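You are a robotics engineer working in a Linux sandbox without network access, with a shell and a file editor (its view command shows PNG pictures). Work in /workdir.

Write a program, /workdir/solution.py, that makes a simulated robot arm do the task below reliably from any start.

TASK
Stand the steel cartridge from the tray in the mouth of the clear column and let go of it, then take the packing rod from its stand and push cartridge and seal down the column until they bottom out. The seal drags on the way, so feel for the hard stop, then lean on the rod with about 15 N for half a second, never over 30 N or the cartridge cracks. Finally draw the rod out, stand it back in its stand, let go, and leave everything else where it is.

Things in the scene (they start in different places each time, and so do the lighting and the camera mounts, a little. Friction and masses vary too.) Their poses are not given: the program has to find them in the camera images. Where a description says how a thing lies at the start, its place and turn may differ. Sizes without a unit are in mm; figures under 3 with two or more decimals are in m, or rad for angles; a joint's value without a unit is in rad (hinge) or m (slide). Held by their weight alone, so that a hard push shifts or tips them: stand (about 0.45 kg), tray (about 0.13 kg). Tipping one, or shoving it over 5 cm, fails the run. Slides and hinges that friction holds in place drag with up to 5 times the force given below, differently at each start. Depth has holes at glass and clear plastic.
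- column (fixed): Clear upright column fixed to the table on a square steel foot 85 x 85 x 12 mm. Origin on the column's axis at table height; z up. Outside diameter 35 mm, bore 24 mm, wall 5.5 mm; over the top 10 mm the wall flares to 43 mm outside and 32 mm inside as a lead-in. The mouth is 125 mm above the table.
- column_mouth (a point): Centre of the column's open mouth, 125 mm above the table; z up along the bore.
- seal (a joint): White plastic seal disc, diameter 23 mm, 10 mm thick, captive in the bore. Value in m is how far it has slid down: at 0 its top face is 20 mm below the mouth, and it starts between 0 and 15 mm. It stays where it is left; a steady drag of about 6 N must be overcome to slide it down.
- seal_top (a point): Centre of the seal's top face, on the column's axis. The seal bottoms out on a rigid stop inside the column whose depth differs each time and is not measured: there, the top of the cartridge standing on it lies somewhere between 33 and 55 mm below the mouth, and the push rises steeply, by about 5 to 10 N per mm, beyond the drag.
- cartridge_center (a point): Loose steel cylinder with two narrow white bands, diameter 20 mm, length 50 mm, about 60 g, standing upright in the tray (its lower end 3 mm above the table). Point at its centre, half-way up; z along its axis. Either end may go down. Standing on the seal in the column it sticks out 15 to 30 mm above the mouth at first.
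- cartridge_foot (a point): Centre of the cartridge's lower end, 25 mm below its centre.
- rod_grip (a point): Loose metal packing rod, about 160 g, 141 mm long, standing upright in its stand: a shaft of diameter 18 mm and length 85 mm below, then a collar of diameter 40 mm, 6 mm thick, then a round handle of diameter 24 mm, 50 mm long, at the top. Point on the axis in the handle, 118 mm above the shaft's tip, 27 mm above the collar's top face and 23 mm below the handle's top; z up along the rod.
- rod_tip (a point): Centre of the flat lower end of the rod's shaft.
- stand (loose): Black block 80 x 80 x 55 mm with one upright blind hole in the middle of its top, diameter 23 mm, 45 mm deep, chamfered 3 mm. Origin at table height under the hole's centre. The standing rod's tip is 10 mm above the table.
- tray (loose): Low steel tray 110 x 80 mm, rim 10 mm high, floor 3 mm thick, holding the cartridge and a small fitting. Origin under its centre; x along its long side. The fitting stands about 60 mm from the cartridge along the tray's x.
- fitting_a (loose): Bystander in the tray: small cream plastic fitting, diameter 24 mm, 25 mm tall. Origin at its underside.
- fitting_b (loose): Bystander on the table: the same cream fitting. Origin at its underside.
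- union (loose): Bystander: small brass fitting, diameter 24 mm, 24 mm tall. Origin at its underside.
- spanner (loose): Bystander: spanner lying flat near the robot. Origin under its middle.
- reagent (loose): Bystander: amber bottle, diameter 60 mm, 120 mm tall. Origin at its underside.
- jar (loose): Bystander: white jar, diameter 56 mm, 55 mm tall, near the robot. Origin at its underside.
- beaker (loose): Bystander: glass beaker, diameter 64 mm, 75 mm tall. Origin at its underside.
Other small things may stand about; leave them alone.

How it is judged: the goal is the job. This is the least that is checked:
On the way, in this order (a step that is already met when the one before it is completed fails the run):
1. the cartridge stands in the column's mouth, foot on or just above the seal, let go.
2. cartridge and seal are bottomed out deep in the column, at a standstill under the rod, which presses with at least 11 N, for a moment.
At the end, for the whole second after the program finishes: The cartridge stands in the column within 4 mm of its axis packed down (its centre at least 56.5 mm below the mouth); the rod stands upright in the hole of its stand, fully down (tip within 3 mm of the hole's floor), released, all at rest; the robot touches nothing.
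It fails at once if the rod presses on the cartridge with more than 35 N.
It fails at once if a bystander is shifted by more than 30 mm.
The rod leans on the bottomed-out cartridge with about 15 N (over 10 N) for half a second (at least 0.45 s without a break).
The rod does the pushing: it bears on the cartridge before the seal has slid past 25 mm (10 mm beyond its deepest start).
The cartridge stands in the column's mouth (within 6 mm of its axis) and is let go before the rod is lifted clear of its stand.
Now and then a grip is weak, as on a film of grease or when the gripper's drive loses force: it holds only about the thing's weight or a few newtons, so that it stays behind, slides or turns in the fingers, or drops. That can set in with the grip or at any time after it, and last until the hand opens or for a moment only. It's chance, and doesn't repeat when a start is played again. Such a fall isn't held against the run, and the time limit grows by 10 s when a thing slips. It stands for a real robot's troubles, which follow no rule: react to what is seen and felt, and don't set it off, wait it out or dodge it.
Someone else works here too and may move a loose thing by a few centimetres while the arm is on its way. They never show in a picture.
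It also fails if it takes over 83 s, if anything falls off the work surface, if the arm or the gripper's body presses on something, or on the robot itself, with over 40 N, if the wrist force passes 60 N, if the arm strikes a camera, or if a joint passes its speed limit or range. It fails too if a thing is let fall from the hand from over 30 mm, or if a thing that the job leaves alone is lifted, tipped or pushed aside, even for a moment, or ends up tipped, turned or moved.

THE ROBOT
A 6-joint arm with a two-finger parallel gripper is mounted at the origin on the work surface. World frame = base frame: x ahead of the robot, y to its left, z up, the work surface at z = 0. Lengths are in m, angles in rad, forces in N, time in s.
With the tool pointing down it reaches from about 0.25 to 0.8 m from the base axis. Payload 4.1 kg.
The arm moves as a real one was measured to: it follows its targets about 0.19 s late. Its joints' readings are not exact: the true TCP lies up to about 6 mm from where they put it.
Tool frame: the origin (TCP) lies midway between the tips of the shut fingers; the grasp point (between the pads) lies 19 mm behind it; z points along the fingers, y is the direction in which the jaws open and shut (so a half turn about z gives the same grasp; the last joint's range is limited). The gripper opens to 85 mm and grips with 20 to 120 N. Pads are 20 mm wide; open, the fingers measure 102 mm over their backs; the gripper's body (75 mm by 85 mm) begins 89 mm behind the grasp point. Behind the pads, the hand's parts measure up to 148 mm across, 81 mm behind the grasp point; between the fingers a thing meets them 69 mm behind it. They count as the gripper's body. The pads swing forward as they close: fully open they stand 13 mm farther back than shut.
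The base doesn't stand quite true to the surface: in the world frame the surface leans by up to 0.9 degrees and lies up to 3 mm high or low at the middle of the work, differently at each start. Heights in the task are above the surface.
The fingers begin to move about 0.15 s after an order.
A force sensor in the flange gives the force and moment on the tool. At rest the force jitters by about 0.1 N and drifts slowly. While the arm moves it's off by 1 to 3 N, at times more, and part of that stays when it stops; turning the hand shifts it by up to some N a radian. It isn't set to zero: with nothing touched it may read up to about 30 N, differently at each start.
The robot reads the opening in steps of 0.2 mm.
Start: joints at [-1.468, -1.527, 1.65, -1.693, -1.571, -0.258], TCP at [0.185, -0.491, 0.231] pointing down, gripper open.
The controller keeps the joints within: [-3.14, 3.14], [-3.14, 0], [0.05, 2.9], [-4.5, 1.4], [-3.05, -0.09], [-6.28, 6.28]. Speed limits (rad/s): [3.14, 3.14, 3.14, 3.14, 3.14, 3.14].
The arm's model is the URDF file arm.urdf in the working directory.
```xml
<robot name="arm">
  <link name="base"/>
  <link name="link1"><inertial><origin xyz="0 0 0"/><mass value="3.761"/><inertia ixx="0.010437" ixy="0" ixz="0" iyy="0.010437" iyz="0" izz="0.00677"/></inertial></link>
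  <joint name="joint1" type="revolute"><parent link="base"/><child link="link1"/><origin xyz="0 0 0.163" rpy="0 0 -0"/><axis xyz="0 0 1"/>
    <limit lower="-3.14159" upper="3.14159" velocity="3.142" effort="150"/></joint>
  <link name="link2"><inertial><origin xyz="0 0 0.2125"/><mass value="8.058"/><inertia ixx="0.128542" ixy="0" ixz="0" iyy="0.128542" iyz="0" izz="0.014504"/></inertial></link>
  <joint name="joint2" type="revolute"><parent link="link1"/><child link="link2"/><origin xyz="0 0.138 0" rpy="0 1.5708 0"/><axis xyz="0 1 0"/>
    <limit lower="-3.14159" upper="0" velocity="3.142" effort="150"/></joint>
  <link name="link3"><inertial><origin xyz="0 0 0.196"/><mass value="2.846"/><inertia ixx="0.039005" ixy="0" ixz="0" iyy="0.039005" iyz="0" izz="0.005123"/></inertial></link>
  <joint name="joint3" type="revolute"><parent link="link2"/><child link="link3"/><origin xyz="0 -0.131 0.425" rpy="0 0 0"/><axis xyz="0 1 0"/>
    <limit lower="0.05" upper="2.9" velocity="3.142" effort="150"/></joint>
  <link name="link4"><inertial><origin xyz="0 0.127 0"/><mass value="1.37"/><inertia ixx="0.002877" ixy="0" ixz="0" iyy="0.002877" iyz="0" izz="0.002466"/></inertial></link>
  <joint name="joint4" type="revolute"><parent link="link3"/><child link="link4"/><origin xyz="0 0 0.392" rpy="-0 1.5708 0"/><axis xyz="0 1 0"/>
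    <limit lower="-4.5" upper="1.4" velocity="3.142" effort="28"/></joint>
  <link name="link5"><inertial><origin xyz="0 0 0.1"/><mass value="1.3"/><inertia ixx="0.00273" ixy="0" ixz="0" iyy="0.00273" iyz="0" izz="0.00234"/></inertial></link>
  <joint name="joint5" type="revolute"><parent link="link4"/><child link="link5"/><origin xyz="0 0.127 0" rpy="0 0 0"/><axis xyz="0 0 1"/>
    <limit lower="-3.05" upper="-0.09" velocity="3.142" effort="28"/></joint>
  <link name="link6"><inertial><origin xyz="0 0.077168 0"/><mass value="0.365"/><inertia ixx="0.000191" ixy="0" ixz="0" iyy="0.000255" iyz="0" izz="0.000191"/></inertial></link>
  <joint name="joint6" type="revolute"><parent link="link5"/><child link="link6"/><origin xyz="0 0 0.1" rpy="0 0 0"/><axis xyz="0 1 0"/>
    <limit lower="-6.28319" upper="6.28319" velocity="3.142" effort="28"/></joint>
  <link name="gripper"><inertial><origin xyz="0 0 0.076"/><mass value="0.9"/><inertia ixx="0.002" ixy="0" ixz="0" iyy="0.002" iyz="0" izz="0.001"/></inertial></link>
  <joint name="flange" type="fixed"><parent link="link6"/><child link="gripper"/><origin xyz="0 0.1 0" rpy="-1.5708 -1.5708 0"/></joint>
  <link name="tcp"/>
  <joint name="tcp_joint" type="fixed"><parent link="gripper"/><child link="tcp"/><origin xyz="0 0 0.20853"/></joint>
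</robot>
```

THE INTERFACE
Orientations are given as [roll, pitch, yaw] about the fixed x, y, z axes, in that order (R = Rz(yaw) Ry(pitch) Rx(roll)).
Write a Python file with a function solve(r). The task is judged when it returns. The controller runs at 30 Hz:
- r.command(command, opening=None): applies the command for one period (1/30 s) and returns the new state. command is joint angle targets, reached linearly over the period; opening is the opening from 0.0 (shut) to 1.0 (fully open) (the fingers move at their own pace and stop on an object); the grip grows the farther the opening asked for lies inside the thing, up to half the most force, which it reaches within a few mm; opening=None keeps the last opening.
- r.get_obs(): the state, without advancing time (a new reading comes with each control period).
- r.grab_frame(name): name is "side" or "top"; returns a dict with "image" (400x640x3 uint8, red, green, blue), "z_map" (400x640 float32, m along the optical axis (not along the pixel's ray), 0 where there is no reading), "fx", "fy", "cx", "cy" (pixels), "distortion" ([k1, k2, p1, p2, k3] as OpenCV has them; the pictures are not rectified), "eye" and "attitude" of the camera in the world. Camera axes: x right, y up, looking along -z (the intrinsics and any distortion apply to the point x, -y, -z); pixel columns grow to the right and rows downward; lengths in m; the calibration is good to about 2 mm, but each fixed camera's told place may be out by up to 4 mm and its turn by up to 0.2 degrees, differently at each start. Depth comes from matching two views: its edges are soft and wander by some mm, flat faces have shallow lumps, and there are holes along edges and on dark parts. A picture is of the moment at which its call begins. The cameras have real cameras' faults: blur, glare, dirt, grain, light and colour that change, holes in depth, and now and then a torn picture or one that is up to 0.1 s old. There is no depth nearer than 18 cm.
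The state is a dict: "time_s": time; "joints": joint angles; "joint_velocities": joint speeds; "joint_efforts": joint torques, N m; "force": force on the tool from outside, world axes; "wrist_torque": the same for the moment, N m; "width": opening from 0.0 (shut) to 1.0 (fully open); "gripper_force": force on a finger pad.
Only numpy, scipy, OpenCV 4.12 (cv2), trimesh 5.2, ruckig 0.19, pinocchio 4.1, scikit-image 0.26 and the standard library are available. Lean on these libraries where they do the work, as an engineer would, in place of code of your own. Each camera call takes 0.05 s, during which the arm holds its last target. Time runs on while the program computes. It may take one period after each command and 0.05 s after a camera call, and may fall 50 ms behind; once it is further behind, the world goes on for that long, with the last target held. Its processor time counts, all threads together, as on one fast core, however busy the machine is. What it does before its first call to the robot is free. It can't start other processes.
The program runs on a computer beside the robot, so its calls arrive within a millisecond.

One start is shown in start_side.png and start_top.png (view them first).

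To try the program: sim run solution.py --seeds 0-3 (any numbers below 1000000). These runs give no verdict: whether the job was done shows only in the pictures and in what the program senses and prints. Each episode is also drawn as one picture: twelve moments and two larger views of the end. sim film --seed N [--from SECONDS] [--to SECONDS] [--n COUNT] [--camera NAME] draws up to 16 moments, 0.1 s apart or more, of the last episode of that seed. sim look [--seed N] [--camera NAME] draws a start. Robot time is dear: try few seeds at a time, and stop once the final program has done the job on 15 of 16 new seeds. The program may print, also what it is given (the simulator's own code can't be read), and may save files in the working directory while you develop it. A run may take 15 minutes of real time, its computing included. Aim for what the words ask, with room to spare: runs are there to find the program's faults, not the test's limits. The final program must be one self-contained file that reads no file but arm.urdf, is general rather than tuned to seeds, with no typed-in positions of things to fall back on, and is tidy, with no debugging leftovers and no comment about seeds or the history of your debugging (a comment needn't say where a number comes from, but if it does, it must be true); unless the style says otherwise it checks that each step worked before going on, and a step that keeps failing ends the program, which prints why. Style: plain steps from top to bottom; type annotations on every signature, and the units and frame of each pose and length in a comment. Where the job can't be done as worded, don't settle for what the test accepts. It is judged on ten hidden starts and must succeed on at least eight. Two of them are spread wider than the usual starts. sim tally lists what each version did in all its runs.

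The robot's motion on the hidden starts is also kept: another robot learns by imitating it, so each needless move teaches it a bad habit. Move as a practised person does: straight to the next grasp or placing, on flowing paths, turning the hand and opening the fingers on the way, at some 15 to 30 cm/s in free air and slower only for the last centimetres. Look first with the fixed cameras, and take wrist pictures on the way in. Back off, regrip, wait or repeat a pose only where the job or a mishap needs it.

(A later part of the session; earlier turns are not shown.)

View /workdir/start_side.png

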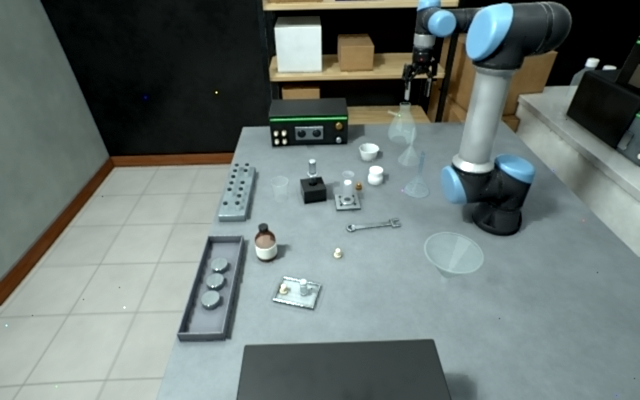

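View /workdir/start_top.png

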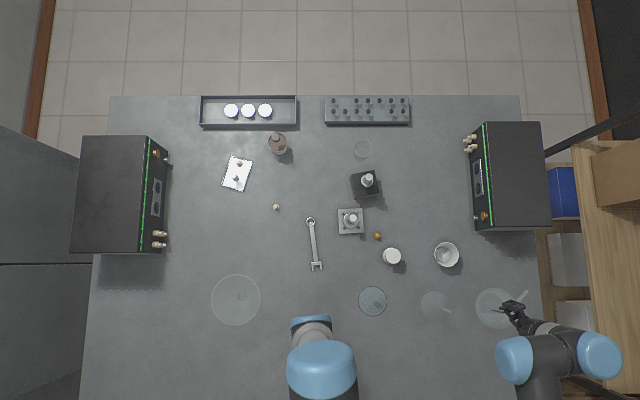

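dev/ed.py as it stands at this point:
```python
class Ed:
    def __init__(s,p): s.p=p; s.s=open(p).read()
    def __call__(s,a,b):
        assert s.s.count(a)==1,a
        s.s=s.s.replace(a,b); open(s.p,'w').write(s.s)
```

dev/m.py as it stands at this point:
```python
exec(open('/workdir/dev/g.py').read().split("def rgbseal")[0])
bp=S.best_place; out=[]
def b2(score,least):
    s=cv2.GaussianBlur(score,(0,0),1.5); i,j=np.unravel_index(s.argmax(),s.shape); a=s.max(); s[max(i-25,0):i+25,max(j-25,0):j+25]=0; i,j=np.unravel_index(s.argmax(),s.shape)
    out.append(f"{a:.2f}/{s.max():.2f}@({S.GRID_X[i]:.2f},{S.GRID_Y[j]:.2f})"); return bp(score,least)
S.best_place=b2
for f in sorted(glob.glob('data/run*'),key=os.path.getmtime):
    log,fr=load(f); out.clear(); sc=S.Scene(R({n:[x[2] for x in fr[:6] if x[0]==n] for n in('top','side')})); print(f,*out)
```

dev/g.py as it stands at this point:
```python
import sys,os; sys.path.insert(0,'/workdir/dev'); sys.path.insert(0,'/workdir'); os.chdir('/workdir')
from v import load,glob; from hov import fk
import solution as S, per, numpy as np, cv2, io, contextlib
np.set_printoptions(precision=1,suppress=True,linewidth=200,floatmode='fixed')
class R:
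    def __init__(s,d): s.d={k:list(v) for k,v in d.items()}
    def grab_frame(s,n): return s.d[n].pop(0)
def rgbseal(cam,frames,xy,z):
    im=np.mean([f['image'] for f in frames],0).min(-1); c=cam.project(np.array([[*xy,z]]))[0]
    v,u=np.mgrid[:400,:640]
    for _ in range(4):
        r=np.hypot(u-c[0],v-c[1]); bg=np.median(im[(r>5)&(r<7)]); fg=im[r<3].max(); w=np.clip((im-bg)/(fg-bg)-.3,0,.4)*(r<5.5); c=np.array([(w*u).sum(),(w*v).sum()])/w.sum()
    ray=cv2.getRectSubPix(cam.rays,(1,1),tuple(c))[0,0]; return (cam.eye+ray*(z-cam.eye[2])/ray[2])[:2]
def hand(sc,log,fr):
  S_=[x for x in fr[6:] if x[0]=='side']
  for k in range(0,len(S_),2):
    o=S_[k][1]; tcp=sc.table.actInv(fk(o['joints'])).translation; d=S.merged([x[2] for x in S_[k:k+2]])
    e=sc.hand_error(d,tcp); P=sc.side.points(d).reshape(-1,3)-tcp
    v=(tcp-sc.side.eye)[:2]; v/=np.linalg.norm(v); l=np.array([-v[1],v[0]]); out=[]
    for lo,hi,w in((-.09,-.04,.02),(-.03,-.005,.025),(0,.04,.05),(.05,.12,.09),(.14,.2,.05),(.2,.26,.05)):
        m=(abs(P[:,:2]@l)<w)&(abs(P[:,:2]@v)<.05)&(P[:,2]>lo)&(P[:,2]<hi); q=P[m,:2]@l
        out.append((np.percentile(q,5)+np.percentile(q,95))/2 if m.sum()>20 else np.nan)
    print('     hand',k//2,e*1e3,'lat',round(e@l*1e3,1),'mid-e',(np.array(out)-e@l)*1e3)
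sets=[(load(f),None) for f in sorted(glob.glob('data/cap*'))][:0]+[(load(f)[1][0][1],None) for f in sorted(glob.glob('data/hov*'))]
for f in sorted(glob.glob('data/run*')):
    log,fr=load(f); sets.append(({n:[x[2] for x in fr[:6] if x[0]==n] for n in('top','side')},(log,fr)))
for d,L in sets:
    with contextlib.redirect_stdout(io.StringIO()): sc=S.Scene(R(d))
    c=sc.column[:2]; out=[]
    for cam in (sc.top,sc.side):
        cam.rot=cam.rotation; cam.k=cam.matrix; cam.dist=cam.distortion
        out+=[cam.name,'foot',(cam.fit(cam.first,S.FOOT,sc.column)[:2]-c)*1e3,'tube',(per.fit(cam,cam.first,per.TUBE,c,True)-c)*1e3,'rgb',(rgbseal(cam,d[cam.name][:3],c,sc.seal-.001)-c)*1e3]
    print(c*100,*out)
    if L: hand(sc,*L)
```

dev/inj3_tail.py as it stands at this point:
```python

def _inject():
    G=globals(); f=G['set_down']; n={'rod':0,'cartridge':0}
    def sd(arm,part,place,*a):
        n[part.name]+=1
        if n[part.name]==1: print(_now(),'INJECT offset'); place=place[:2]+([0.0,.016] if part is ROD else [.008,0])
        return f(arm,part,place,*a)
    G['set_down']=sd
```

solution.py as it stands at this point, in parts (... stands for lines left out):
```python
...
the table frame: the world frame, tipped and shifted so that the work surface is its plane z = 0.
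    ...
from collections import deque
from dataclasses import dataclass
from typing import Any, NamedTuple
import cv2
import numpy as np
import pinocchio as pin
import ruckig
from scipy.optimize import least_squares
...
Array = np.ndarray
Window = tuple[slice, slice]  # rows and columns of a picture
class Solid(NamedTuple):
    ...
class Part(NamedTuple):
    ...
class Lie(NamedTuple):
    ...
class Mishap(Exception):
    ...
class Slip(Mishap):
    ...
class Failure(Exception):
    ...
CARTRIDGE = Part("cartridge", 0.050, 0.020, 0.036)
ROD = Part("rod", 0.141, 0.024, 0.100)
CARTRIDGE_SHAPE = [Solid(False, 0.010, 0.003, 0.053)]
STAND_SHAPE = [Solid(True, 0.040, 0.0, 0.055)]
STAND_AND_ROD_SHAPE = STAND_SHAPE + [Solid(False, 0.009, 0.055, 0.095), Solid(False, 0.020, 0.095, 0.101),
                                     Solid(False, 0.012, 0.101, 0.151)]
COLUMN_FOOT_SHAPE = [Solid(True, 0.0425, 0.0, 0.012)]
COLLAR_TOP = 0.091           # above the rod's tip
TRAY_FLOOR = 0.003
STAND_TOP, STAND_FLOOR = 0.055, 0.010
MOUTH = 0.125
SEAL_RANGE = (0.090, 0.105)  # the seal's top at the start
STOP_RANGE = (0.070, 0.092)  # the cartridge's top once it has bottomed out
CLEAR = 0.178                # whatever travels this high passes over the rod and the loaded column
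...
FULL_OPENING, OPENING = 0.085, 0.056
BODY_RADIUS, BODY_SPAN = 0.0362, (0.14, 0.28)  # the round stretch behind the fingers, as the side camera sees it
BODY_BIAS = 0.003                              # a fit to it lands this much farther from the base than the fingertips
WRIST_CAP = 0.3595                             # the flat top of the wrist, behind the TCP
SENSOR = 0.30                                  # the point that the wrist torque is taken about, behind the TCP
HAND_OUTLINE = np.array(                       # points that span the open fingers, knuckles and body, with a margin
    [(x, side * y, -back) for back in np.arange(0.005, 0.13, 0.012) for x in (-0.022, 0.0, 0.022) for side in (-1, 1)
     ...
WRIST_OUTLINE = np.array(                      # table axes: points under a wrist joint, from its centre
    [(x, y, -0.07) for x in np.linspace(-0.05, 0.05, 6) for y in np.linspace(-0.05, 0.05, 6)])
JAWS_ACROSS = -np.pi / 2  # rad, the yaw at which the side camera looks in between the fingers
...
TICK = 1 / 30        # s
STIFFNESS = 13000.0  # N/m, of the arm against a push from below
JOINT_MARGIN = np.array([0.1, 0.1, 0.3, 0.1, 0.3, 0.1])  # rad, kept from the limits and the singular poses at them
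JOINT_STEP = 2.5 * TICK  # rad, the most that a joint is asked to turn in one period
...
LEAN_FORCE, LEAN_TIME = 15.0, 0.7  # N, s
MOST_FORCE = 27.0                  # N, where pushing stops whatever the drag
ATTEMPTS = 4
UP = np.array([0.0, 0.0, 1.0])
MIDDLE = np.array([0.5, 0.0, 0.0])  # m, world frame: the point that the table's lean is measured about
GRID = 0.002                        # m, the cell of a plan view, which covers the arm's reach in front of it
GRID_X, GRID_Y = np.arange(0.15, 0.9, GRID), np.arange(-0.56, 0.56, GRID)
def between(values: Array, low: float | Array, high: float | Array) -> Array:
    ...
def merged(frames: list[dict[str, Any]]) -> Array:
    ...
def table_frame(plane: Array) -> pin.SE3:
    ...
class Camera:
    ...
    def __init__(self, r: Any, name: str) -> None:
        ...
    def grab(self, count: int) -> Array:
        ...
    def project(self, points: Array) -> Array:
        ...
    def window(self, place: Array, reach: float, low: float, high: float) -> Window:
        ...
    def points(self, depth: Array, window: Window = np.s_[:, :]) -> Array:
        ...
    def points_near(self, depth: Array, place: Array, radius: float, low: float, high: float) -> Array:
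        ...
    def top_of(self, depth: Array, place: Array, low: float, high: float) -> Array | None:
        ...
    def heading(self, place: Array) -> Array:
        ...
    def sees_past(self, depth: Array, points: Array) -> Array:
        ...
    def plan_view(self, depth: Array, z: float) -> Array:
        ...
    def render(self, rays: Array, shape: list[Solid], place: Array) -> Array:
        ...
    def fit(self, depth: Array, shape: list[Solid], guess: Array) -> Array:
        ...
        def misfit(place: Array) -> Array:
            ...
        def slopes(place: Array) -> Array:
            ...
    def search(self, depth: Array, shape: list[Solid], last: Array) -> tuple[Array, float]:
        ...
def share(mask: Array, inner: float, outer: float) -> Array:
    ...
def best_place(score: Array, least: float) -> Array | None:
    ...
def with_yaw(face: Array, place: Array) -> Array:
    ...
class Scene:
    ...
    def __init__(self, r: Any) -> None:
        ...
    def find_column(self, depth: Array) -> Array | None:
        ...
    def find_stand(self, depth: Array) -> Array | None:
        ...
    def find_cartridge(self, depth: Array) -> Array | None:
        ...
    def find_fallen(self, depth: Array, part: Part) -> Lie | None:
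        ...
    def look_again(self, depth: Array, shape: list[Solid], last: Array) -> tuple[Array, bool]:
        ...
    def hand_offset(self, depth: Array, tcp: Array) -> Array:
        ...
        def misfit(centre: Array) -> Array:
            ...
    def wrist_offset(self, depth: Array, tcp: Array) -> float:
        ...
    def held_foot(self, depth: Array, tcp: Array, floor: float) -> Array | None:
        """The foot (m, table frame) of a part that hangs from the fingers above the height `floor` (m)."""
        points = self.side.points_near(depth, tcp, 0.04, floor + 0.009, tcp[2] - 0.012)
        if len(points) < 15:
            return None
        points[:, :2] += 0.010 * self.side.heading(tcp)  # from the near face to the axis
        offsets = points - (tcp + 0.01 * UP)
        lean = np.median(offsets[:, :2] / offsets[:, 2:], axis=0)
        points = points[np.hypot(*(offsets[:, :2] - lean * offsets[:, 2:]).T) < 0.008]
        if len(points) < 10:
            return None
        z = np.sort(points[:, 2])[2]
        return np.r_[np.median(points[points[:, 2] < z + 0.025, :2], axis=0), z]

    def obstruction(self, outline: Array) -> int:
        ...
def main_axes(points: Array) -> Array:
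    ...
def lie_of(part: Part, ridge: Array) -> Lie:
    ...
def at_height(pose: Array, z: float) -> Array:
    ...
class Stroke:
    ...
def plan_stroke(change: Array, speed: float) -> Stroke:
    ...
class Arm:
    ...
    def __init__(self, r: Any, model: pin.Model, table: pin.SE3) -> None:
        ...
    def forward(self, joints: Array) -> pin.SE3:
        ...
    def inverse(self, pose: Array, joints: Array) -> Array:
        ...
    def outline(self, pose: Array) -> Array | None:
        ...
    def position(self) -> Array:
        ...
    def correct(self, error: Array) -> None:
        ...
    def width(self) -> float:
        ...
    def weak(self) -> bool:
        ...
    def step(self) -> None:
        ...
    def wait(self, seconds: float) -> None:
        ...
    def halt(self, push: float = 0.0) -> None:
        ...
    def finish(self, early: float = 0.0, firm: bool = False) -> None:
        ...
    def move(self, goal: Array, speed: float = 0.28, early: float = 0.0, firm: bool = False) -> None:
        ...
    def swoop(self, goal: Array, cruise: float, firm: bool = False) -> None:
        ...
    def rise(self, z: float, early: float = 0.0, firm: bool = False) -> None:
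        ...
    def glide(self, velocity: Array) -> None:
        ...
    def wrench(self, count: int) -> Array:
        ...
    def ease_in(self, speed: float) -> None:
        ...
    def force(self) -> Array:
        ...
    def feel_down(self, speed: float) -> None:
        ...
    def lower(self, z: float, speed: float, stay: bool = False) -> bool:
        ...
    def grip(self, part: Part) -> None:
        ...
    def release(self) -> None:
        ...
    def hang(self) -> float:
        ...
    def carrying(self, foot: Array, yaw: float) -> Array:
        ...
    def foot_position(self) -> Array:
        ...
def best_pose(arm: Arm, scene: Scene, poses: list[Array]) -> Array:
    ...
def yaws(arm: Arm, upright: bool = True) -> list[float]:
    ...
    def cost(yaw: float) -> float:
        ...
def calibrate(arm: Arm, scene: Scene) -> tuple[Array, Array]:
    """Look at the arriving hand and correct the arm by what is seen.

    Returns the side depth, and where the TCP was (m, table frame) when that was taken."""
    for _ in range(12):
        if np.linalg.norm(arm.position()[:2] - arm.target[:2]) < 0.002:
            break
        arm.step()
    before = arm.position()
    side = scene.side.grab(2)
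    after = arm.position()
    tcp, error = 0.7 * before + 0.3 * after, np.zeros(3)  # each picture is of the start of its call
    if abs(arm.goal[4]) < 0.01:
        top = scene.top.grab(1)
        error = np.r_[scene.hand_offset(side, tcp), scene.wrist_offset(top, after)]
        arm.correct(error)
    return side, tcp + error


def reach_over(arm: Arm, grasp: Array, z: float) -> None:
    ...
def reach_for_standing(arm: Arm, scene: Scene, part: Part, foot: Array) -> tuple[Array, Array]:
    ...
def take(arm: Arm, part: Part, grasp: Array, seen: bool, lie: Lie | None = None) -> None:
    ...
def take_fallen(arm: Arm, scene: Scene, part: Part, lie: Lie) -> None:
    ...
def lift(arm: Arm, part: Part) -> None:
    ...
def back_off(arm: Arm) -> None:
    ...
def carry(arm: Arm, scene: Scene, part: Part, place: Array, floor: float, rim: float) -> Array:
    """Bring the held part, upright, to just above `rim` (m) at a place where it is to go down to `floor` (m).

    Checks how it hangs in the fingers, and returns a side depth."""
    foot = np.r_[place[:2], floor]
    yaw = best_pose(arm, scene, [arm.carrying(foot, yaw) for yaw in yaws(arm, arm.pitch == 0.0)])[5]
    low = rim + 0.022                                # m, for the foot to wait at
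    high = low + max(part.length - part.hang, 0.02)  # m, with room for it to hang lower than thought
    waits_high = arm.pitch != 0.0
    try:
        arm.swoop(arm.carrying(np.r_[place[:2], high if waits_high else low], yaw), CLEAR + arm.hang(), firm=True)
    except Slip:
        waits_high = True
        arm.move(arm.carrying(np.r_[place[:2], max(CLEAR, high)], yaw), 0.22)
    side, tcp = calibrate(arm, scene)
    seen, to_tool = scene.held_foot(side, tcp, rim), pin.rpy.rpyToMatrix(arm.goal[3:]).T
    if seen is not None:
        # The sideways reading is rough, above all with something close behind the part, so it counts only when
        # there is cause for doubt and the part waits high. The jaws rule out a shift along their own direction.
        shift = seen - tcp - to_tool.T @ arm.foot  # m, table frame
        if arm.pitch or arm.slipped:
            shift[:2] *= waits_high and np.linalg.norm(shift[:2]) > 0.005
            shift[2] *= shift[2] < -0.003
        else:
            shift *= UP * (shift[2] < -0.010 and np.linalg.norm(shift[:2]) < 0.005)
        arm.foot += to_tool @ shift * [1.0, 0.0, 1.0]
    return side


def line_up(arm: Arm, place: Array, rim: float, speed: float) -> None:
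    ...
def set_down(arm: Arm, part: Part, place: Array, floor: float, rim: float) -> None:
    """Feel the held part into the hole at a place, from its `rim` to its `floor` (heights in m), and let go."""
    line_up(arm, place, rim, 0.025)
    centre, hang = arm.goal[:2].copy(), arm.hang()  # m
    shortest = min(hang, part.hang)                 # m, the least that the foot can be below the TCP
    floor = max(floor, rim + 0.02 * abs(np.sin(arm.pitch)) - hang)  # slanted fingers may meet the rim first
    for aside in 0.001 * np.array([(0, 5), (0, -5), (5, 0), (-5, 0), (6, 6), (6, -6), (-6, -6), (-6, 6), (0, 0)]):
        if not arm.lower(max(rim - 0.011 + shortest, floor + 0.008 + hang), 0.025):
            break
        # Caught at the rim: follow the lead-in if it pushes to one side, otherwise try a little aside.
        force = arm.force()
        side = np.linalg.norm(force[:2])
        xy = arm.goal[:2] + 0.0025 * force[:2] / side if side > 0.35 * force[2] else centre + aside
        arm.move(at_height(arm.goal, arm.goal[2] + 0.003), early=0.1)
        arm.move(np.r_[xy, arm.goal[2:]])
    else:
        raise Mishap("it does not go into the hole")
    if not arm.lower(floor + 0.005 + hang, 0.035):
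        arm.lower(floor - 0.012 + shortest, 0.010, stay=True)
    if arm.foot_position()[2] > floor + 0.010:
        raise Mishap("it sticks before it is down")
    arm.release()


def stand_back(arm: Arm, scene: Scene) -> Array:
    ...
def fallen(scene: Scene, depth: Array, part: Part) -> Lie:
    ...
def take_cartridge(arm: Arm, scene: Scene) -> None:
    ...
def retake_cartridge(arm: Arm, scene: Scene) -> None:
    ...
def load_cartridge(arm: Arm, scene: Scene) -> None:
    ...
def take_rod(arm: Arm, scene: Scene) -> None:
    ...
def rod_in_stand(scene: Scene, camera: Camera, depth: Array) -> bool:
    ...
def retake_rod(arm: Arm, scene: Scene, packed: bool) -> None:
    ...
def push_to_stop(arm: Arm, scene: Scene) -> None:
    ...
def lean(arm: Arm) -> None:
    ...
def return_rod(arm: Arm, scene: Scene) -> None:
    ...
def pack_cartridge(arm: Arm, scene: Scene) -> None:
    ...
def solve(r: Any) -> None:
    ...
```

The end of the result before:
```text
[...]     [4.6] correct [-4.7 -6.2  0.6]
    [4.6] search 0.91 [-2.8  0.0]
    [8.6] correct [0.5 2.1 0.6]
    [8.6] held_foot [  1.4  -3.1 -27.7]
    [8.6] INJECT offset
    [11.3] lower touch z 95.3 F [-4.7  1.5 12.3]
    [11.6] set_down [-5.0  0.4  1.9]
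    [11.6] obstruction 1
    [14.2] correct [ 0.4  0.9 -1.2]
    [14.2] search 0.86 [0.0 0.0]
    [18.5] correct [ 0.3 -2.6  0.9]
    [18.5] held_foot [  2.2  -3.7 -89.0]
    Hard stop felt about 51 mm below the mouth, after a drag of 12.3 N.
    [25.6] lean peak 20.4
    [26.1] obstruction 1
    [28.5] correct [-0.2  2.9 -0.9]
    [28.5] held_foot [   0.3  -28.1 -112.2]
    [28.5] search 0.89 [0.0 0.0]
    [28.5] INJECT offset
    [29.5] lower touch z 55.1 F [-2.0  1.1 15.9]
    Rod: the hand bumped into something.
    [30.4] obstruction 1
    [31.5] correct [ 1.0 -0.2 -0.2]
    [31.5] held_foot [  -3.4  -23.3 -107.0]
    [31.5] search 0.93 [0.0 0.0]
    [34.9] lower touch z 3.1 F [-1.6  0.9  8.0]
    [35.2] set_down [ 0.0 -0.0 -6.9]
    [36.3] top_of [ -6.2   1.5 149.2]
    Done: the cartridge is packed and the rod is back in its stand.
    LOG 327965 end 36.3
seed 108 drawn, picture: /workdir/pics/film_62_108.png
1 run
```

```bash
cd /workdir; cat > dev/n.py <<'E'
exec(open('/workdir/dev/g.py').read().split("def rgbseal")[0])
def clean(sc,depth,tcp,far,gap):
    d0=(tcp-sc.side.eye)@sc.side.rotation[:,2]
    behind=cv2.dilate(np.where(depth<d0+far,depth,0),np.ones((5,5),np.uint8))
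    return np.where(behind-depth<gap,depth,0)
res={}
for f in sorted(glob.glob('data/run*'),key=os.path.getmtime):
    try: log,fr=load(f)
    except Exception: continue
    sc=S.Scene(R({n:[x[2] for x in fr[:6] if x[0]==n] for n in('top','side')}))
    for k in range(6,len(fr)-2):
        if not(fr[k][0]==fr[k+1][0]=='side' and fr[k+2][0]=='top'): continue
        w=fr[k][1]['width']*85
        if not 13<w<24: continue
        p=lambda i:sc.table.actInv(fk(fr[i][1]['joints'])).translation
        tcp=(p(k)+p(k+1))/2; d=S.merged([fr[k][2],fr[k+1][2]]); tcp=tcp+np.r_[sc.hand_offset(d,tcp),sc.wrist_offset(fr[k+2][2]['z_map'],p(k+2))]
        hang=.036 if w<19.5 else .1; st=np.linalg.norm(tcp[:2]-sc.stand[:2])<.06; rim=.055 if st else .125 if hang<.05 else sc.seal+.05
        key='stand' if st else 'cart' if hang<.05 else 'col'; row=[]
        for dd in (d,clean(sc,d,tcp,.2,.03),clean(sc,d,tcp,.16,.04),clean(sc,d,tcp,.2,.06)):
            v=sc.held_foot(dd,tcp,rim); row.append(np.full(3,np.nan) if v is None else (v-tcp+[0,0,hang])*1e3)
        res.setdefault(key,[]).append(row)
for k,v in res.items():
    v=np.array(v); print(k,len(v))
    for i in range(4): print('  ',i,'none',np.isnan(v[:,i,0]).sum(),'y mean/sd/min/max',*np.round([g(v[:,i,1]) for g in(np.nanmean,np.nanstd,np.nanmin,np.nanmax)],1),'z',*np.round([g(v[:,i,2]) for g in(np.nanmean,np.nanmin,np.nanmax)],1))
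E
python dev/n.py
```

```text
cart 23
   0 none 1 y mean/sd/min/max -2.5 2.0 -6.2 1.0 z 2.9 -1.5 9.8
   1 none 7 y mean/sd/min/max -2.7 1.9 -6.6 -0.0 z 4.8 -1.5 13.4
   2 none 5 y mean/sd/min/max -2.5 1.9 -5.8 -0.0 z 4.5 -1.5 14.8
   3 none 4 y mean/sd/min/max -2.2 1.9 -5.3 1.0 z 4.4 -1.5 14.2
col 22
   0 none 0 y mean/sd/min/max -4.1 2.0 -7.0 0.8 z 5.3 0.4 11.0
   1 none 0 y mean/sd/min/max -4.0 1.9 -6.7 0.9 z 12.2 3.6 24.1
   2 none 0 y mean/sd/min/max -4.0 2.0 -6.6 0.8 z 9.8 0.4 20.8
   3 none 0 y mean/sd/min/max -3.9 1.8 -6.5 0.6 z 7.8 0.4 18.6
stand 20
   0 none 0 y mean/sd/min/max -8.8 6.6 -28.1 -1.9 z -1.8 -12.2 5.1
   1 none 2 y mean/sd/min/max -6.5 5.7 -26.5 0.3 z 30.3 -7.0 62.0
   2 none 2 y mean/sd/min/max -6.9 4.9 -20.1 -0.6 z 11.0 -12.0 45.3
   3 none 2 y mean/sd/min/max -4.8 2.3 -10.2 -1.8 z 8.2 -7.0 24.9
```

```bash
cd /workdir; cat > dev/p9.py <<'E'
from ed import Ed
rep=Ed('/workdir/solution.py')
def cut(a,b,new):
    i=rep.s.index(a); j=rep.s.index(b,i); rep(rep.s[i:j],new)
rep("points[:, :2] += 0.010 * self","points[:, :2] += 0.0065 * self")
rep('''        points = self.side.points_near(depth, tcp, 0.04,''','''        # A thin part's depth is smeared towards whatever is close behind it: leave such pixels out.
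        close = depth < (tcp - self.side.eye) @ self.side.rotation[:, 2] + 0.2
        depth = np.where(cv2.dilate(depth * close, np.ones((5, 5), np.uint8)) - depth < 0.06, depth, 0)
        points = self.side.points_near(depth, tcp, 0.04,''')
cut("    waits_high = arm.pitch != 0.0","    return side\n",'''    try:
        wait_at = high if arm.slipped or arm.pitch != 0.0 else low
        arm.swoop(arm.carrying(np.r_[place[:2], wait_at], yaw), CLEAR + arm.hang(), firm=True)
    except Slip:
        arm.move(arm.carrying(np.r_[place[:2], max(CLEAR, high)], yaw), 0.22)
    side, tcp = calibrate(arm, scene)
    seen, to_tool = scene.held_foot(side, tcp, rim), pin.rpy.rpyToMatrix(arm.goal[3:]).T
    if seen is not None:
        # The reading is rough, so a sideways shift counts only if there is cause for doubt, and never along the jaws.
        shift = seen - tcp - to_tool.T @ arm.foot  # m, table frame
        doubt = arm.slipped or arm.pitch != 0.0
        shift[:2] *= doubt and np.linalg.norm(shift[:2]) > 0.005
        shift[2] *= shift[2] < (-0.003 if doubt else -0.010)
        arm.foot += to_tool @ shift * [1.0, 0.0, 1.0]
''')
rep('''        arm.move(at_height(arm.goal, arm.goal[2] + 0.003), early=0.1)
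''','''        for _ in range(6):
            arm.glide(0.02 * UP)
''')
E
(cd dev; python p9.py); awk 'length>120{print FNR}' solution.py; cat solution.py dev/rec.py dev/inj3_tail.py > dev/run_off.py; sed -i 's/\[0.0,.016\] if part is ROD else \[.008,0\]/[0.0,.009] if part is ROD else [.010,0]/' dev/run_off.py; sim run dev/run_off.py --seeds 108; cat solution.py dev/rec.py dev/inj3_tail.py | sed 's/\[0.0,.016\] if part is ROD else \[.008,0\]/[0.0,.022] if part is ROD else [0,0]/' > dev/run_off2.py; sim run dev/run_off2.py --seeds 108; cat solution.py dev/rec.py dev/inj_tail.py > dev/run.py;  echo "MODE=(1,0.5)" >> dev/run.py; sim run dev/run.py --seeds 12; cat solution.py dev/rec.py dev/inj_tail.py > dev/run.py;  echo "MODE=(2,0.55)" >> dev/run.py; sim run dev/run.py --seeds 14-15
```

```text
seed 108: ran (49.72 s, 0.28 s of it while the program computed)
  peaks (forces smoothed over 0.04 s; joint_speed as a share of its limit): {'wrist_N': 24.61, 'joint_speed': 0.26}
  printed:
    [0.5] __init__ col [535.5 -50.7] stand [ 535.5 -389.4] cart [609.0 197.5] seal 93.4
    [4.6] correct [-4.6 -6.2  0.7]
    [4.6] search 0.93 [-2.8  0.0]
    [8.6] correct [0.2 1.3 0.3]
    [8.6] held_foot [  1.9   0.6 -25.4]
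    [8.6] INJECT offset
    [9.6] lower touch z 124.7 F [-4.5  0.8 20.9]
    [10.6] lower touch z 124.9 F [-3.8  0.2 19.4]
    [11.6] lower touch z 125.0 F [-3.4  1.2 18.9]
    [12.5] lower touch z 125.1 F [-3.8  0.7 19.2]
    [15.1] lower touch z 95.1 F [-4.5  1.6 13.7]
    [15.4] set_down [-8.1 -0.3  1.7]
    [15.4] obstruction 1
    [18.0] correct [ 1.2  1.7 -1.3]
    [18.0] search 0.86 [0.0 0.0]
    [22.3] correct [ 0.2 -2.5  1.4]
    [22.3] held_foot [  3.5   0.7 -90.9]
    Hard stop felt about 50 mm below the mouth, after a drag of 12.2 N.
    [29.4] lean peak 21.8
    [29.9] obstruction 1
    [32.2] correct [-0.3  1.7 -1.2]
    [32.2] held_foot None
    [32.2] search 0.92 [0.0 0.0]
    [32.2] INJECT offset
    [33.2] lower touch z 55.1 F [-1.9  0.9 15.1]
    [34.1] lower touch z 55.2 F [-2.7  1.3 15.6]
    [35.1] lower touch z 54.8 F [-1.3  0.7 11.1]
    [36.1] lower touch z 55.1 F [-3.1  1.5 17.9]
    [37.1] lower touch z 55.1 F [-2.3  1.3 16.3]
    [38.1] lower touch z 55.2 F [-3.1  1.6 17.2]
    [39.2] lower touch z 55.0 F [-2.2  1.2 14.2]
    [40.2] lower touch z 55.0 F [-1.9  1.2 15.0]
    [41.2] lower touch z 55.1 F [-2.9  1.5 17.2]
    Rod: it does not go into the hole.
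    [42.7] obstruction 1
    [43.6] correct [-0.9  0.9 -0.1]
    [43.6] held_foot None
    [43.6] search 0.91 [0.3 8.1]
    [47.0] lower touch z 10.4 F [-2.2  1.3 10.5]
    [47.3] set_down [ 0.0 -0.0  0.3]
    [48.4] top_of [  1.4   4.8 147.1]
    Done: the cartridge is packed and the rod is back in its stand.
    LOG 327965 end 48.4
seed 108 drawn, picture: /workdir/pics/film_63_108.png
1 run
seed 108: ran (49.18 s, 0.28 s of it while the program computed)
  peaks (forces smoothed over 0.04 s; joint_speed as a share of its limit): {'wrist_N': 19.55, 'joint_speed': 0.26}
  printed:
    [0.5] __init__ col [535.5 -50.7] stand [ 535.5 -389.4] cart [609.0 197.5] seal 93.4
    [4.6] correct [-4.8 -5.9  1.8]
    [4.6] search 0.90 [-2.8  0.0]
    [8.2] WEAK GRIP
    [8.6] correct [ 0.6  1.3 -0.9]
    [8.6] held_foot None
    [8.6] INJECT offset
    [10.8] lower touch z 94.9 F [-2.7  0.9  8.8]
    [11.1] set_down [ 0.0 -0.0  1.5]
    [11.1] obstruction 1
    [13.7] correct [ 0.7  0.8 -1.0]
    [13.7] search 0.84 [0.0 0.0]
    [18.0] correct [-0.0 -2.1  1.1]
    [18.0] held_foot [  0.1  -0.8 -91.4]
    Hard stop felt about 54 mm below the mouth, after a drag of 12.1 N.
    [25.7] lean peak 21.0
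    [26.2] obstruction 1
    [28.6] correct [ 0.7  2.2 -1.0]
    [28.6] held_foot None
    [28.6] search 0.94 [0.0 0.0]
    [28.6] INJECT offset
    [30.1] lower touch z 51.6 F [-1.6  0.6 13.9]
    [31.0] lower touch z 51.6 F [-2.4  0.8 15.6]
    [32.0] lower touch z 51.6 F [-2.9  1.0 17.5]
    [33.0] lower touch z 51.6 F [-2.9  1.1 16.8]
    [34.0] lower touch z 51.6 F [-2.4  1.1 16.3]
    [35.0] lower touch z 51.6 F [-2.9  1.2 17.5]
    [36.1] lower touch z 51.7 F [-2.7  1.1 17.0]
    [37.1] lower touch z 51.7 F [-2.2  1.1 16.1]
    [38.1] lower touch z 51.6 F [-2.3  1.0 15.8]
    Rod: it does not go into the hole.
    [39.6] obstruction 1
    [40.4] correct [-1.0 -0.4 -0.5]
    [40.4] held_foot [  1.2  -1.0 -28.5]
    [40.4] search 0.91 [0.0 0.0]
    [42.5] lower touch z 50.3 F [-1.7  0.2 14.9]
    [43.4] lower touch z 51.1 F [-1.8  0.4 13.2]
    [46.4] lower touch z 6.6 F [-1.6  0.7  9.3]
    [46.7] set_down [ 0.0 -5.0 -3.4]
    [47.8] top_of [ -2.2   8.0 148.5]
    Done: the cartridge is packed and the rod is back in its stand.
    LOG 327965 end 47.8
seed 108 drawn, picture: /workdir/pics/film_64_108.png
1 run
seed 12: ran (53.88 s, 0.37 s of it while the program computed)
  peaks (forces smoothed over 0.04 s; joint_speed as a share of its limit): {'wrist_N': 18.02, 'joint_speed': 0.45}
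  printed:
    [0.5] __init__ col [697.6 -65.4] stand [ 550.6 -310.3] cart [523.8 325.4] seal 91.1
    [4.8] correct [-2.3 -1.3  2.4]
    [4.8] search 0.91 [-2.6  0.1]
    [6.9] WEAK GRIP
    [11.2] lower touch z 5.2 F [-3.3 -1.0 16.2]
    Gripping the cartridge afresh.
    [12.5] WEAK GRIP
    Gripping the cartridge afresh.
    [14.9] INJECT
    Cartridge: it has slipped out of the fingers.
    [16.1] top_of None
    [16.1] search 0.00 [ 66.2 -69.0]
    [16.1] look_again UNSEEN
    [19.8] top_of None
    [19.9] find_fallen [591.0 131.9  10.0] [-12.1  99.3   0.0]
    [20.2] find_fallen [590.8 132.3  10.0] [-13.4  99.1   0.0]
    [20.2] best_pose [-45.0 -82.3]
    [27.3] best_pose [ 45.0 -75.0]
    [29.5] held_foot [  1.3  -0.3 -39.7]
    [32.5] lower touch z 97.9 F [-0.6 -0.7  7.1]
    [32.8] set_down [-1.0  0.5  7.1]
    [35.2] correct [ 1.7  3.6 -0.9]
    [35.2] search 0.91 [0.0 0.0]
    [39.3] correct [-0.5 -1.2 -0.0]
    [39.3] held_foot [  1.5  -1.8 -96.6]
    Hard stop felt about 45 mm below the mouth, after a drag of 12.1 N.
    [45.9] lean peak 19.2
    [48.5] correct [0.5 1.2 1.1]
    [48.5] held_foot [ -0.3   0.9 -85.7]
    [48.5] search 0.94 [ 3.9 -0.2]
    [51.2] lower touch z 11.3 F [-2.5  1.3 11.1]
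    [51.5] set_down [ 0.0 -0.0  1.3]
    [52.5] top_of [  2.2   5.7 146.6]
    Done: the cartridge is packed and the rod is back in its stand.
    LOG 325446 end 52.5
seed 12 drawn, picture: /workdir/pics/film_65_12.png
1 run
seed 14: ran (23.54 s, 0.34 s of it while the program computed)
  peaks (forces smoothed over 0.04 s; joint_speed as a share of its limit): {'wrist_N': 10.23, 'joint_speed': 0.29}
  printed:
    [0.5] __init__ col [ 509.0 -339.9] stand [456.5 -75.6] cart [515.3 303.0] seal 104.8
    [4.8] correct [-4.1  0.9  2.3]
    [4.8] search 0.85 [0.0 0.0]
    [10.1] correct [0.8 2.9 0.4]
    [10.1] held_foot None
    [12.3] lower touch z 104.1 F [-1.5  1.2  9.5]
    [12.6] set_down [ 0.0 -0.0 -0.7]
    [14.9] correct [-1.0 -0.7  0.5]
    [14.9] search 0.91 [0.0 0.0]
    [17.6] INJECT
    Rod: it has slipped out of the fingers.
    [19.4] top_of None
    [19.4] top_of None
    [21.8] top_of None
    [21.8] top_of None
    [21.9] find_fallen [ 481.6 -175.8    8.9] [ 25.1 -95.9  13.4]
    [22.2] find_fallen [ 482.1 -176.4    9.2] [ 24.6 -96.0  13.5]
    [22.2] obstruction 27
    [22.2] obstruction 26
    [22.2] obstruction 41
    [22.2] obstruction 22
    [22.2] obstruction 20
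    [22.2] obstruction 13
    Stopped: the hand has no room or no reach there.
    LOG 339843 end 22.2
seed 15: ran (55.74 s, 0.33 s of it while the program computed)
  peaks (forces smoothed over 0.04 s; joint_speed as a share of its limit): {'wrist_N': 18.48, 'joint_speed': 0.78}
  printed:
    [0.5] __init__ col [494.9 314.9] stand [566.8 160.9] cart [ 497.7 -320.1] seal 100.5
    [3.0] correct [-4.8  5.4  0.8]
    [3.0] search 0.80 [0.0 0.0]
    [8.3] correct [ 2.4 -4.0  1.1]
    [8.3] held_foot [  2.5   3.6 -33.9]
    [10.6] lower touch z 101.0 F [-2.5 -1.3 11.4]
    [10.8] set_down [ 0.1 -0.1  0.5]
    [12.8] correct [-1.0  0.9 -0.3]
    [12.8] search 0.89 [0.0 0.0]
    [15.5] INJECT
    Rod: it has slipped out of the fingers.
    [17.3] top_of None
    [17.3] top_of None
    [21.4] top_of None
    [21.4] top_of None
    [21.5] find_fallen [686.9 232.6   8.6] [15.7 98.0 12.2]
    [21.8] find_fallen [688.0 232.6   8.6] [15.6 98.0 12.2]
    [21.8] best_pose [-25.0 -99.0]
    [28.8] WEAK GRIP
    Gripping the rod afresh.
    [31.1] best_pose [  58.0 -105.0]
    [33.2] held_foot [  1.8  -5.4 -99.8]
    [33.2] search 0.93 [-2.9 -0.0]
    [36.3] lower touch z 14.4 F [-2.2 -0.0 11.1]
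    [36.6] set_down [0.1 0.2 4.4]
    [37.6] top_of [ -0.4   4.3 151.7]
    [39.4] correct [-0.1 -0.7  0.0]
    [39.4] search 0.86 [0.0 0.0]
    [43.1] correct [ 1.6 -0.2  0.7]
    [43.1] held_foot [  0.4   0.9 -95.3]
    Hard stop felt about 35 mm below the mouth, after a drag of 11.8 N.
    [48.2] lean peak 19.7
    [50.4] correct [-1.5  0.9  0.2]
    [50.4] held_foot [ -0.7  -1.1 -96.7]
    [50.4] search 0.93 [0.0 0.0]
    [53.0] lower touch z 11.1 F [-2.9 -0.2 11.7]
    [53.3] set_down [0.0 0.0 1.1]
    [54.4] top_of [ -0.4   4.6 151.0]
    Done: the cartridge is packed and the rod is back in its stand.
    LOG 319931 end 54.4
seed 14 drawn, picture: /workdir/pics/film_67_14.png
seed 15 drawn, picture: /workdir/pics/film_67_15.png
2 run
```

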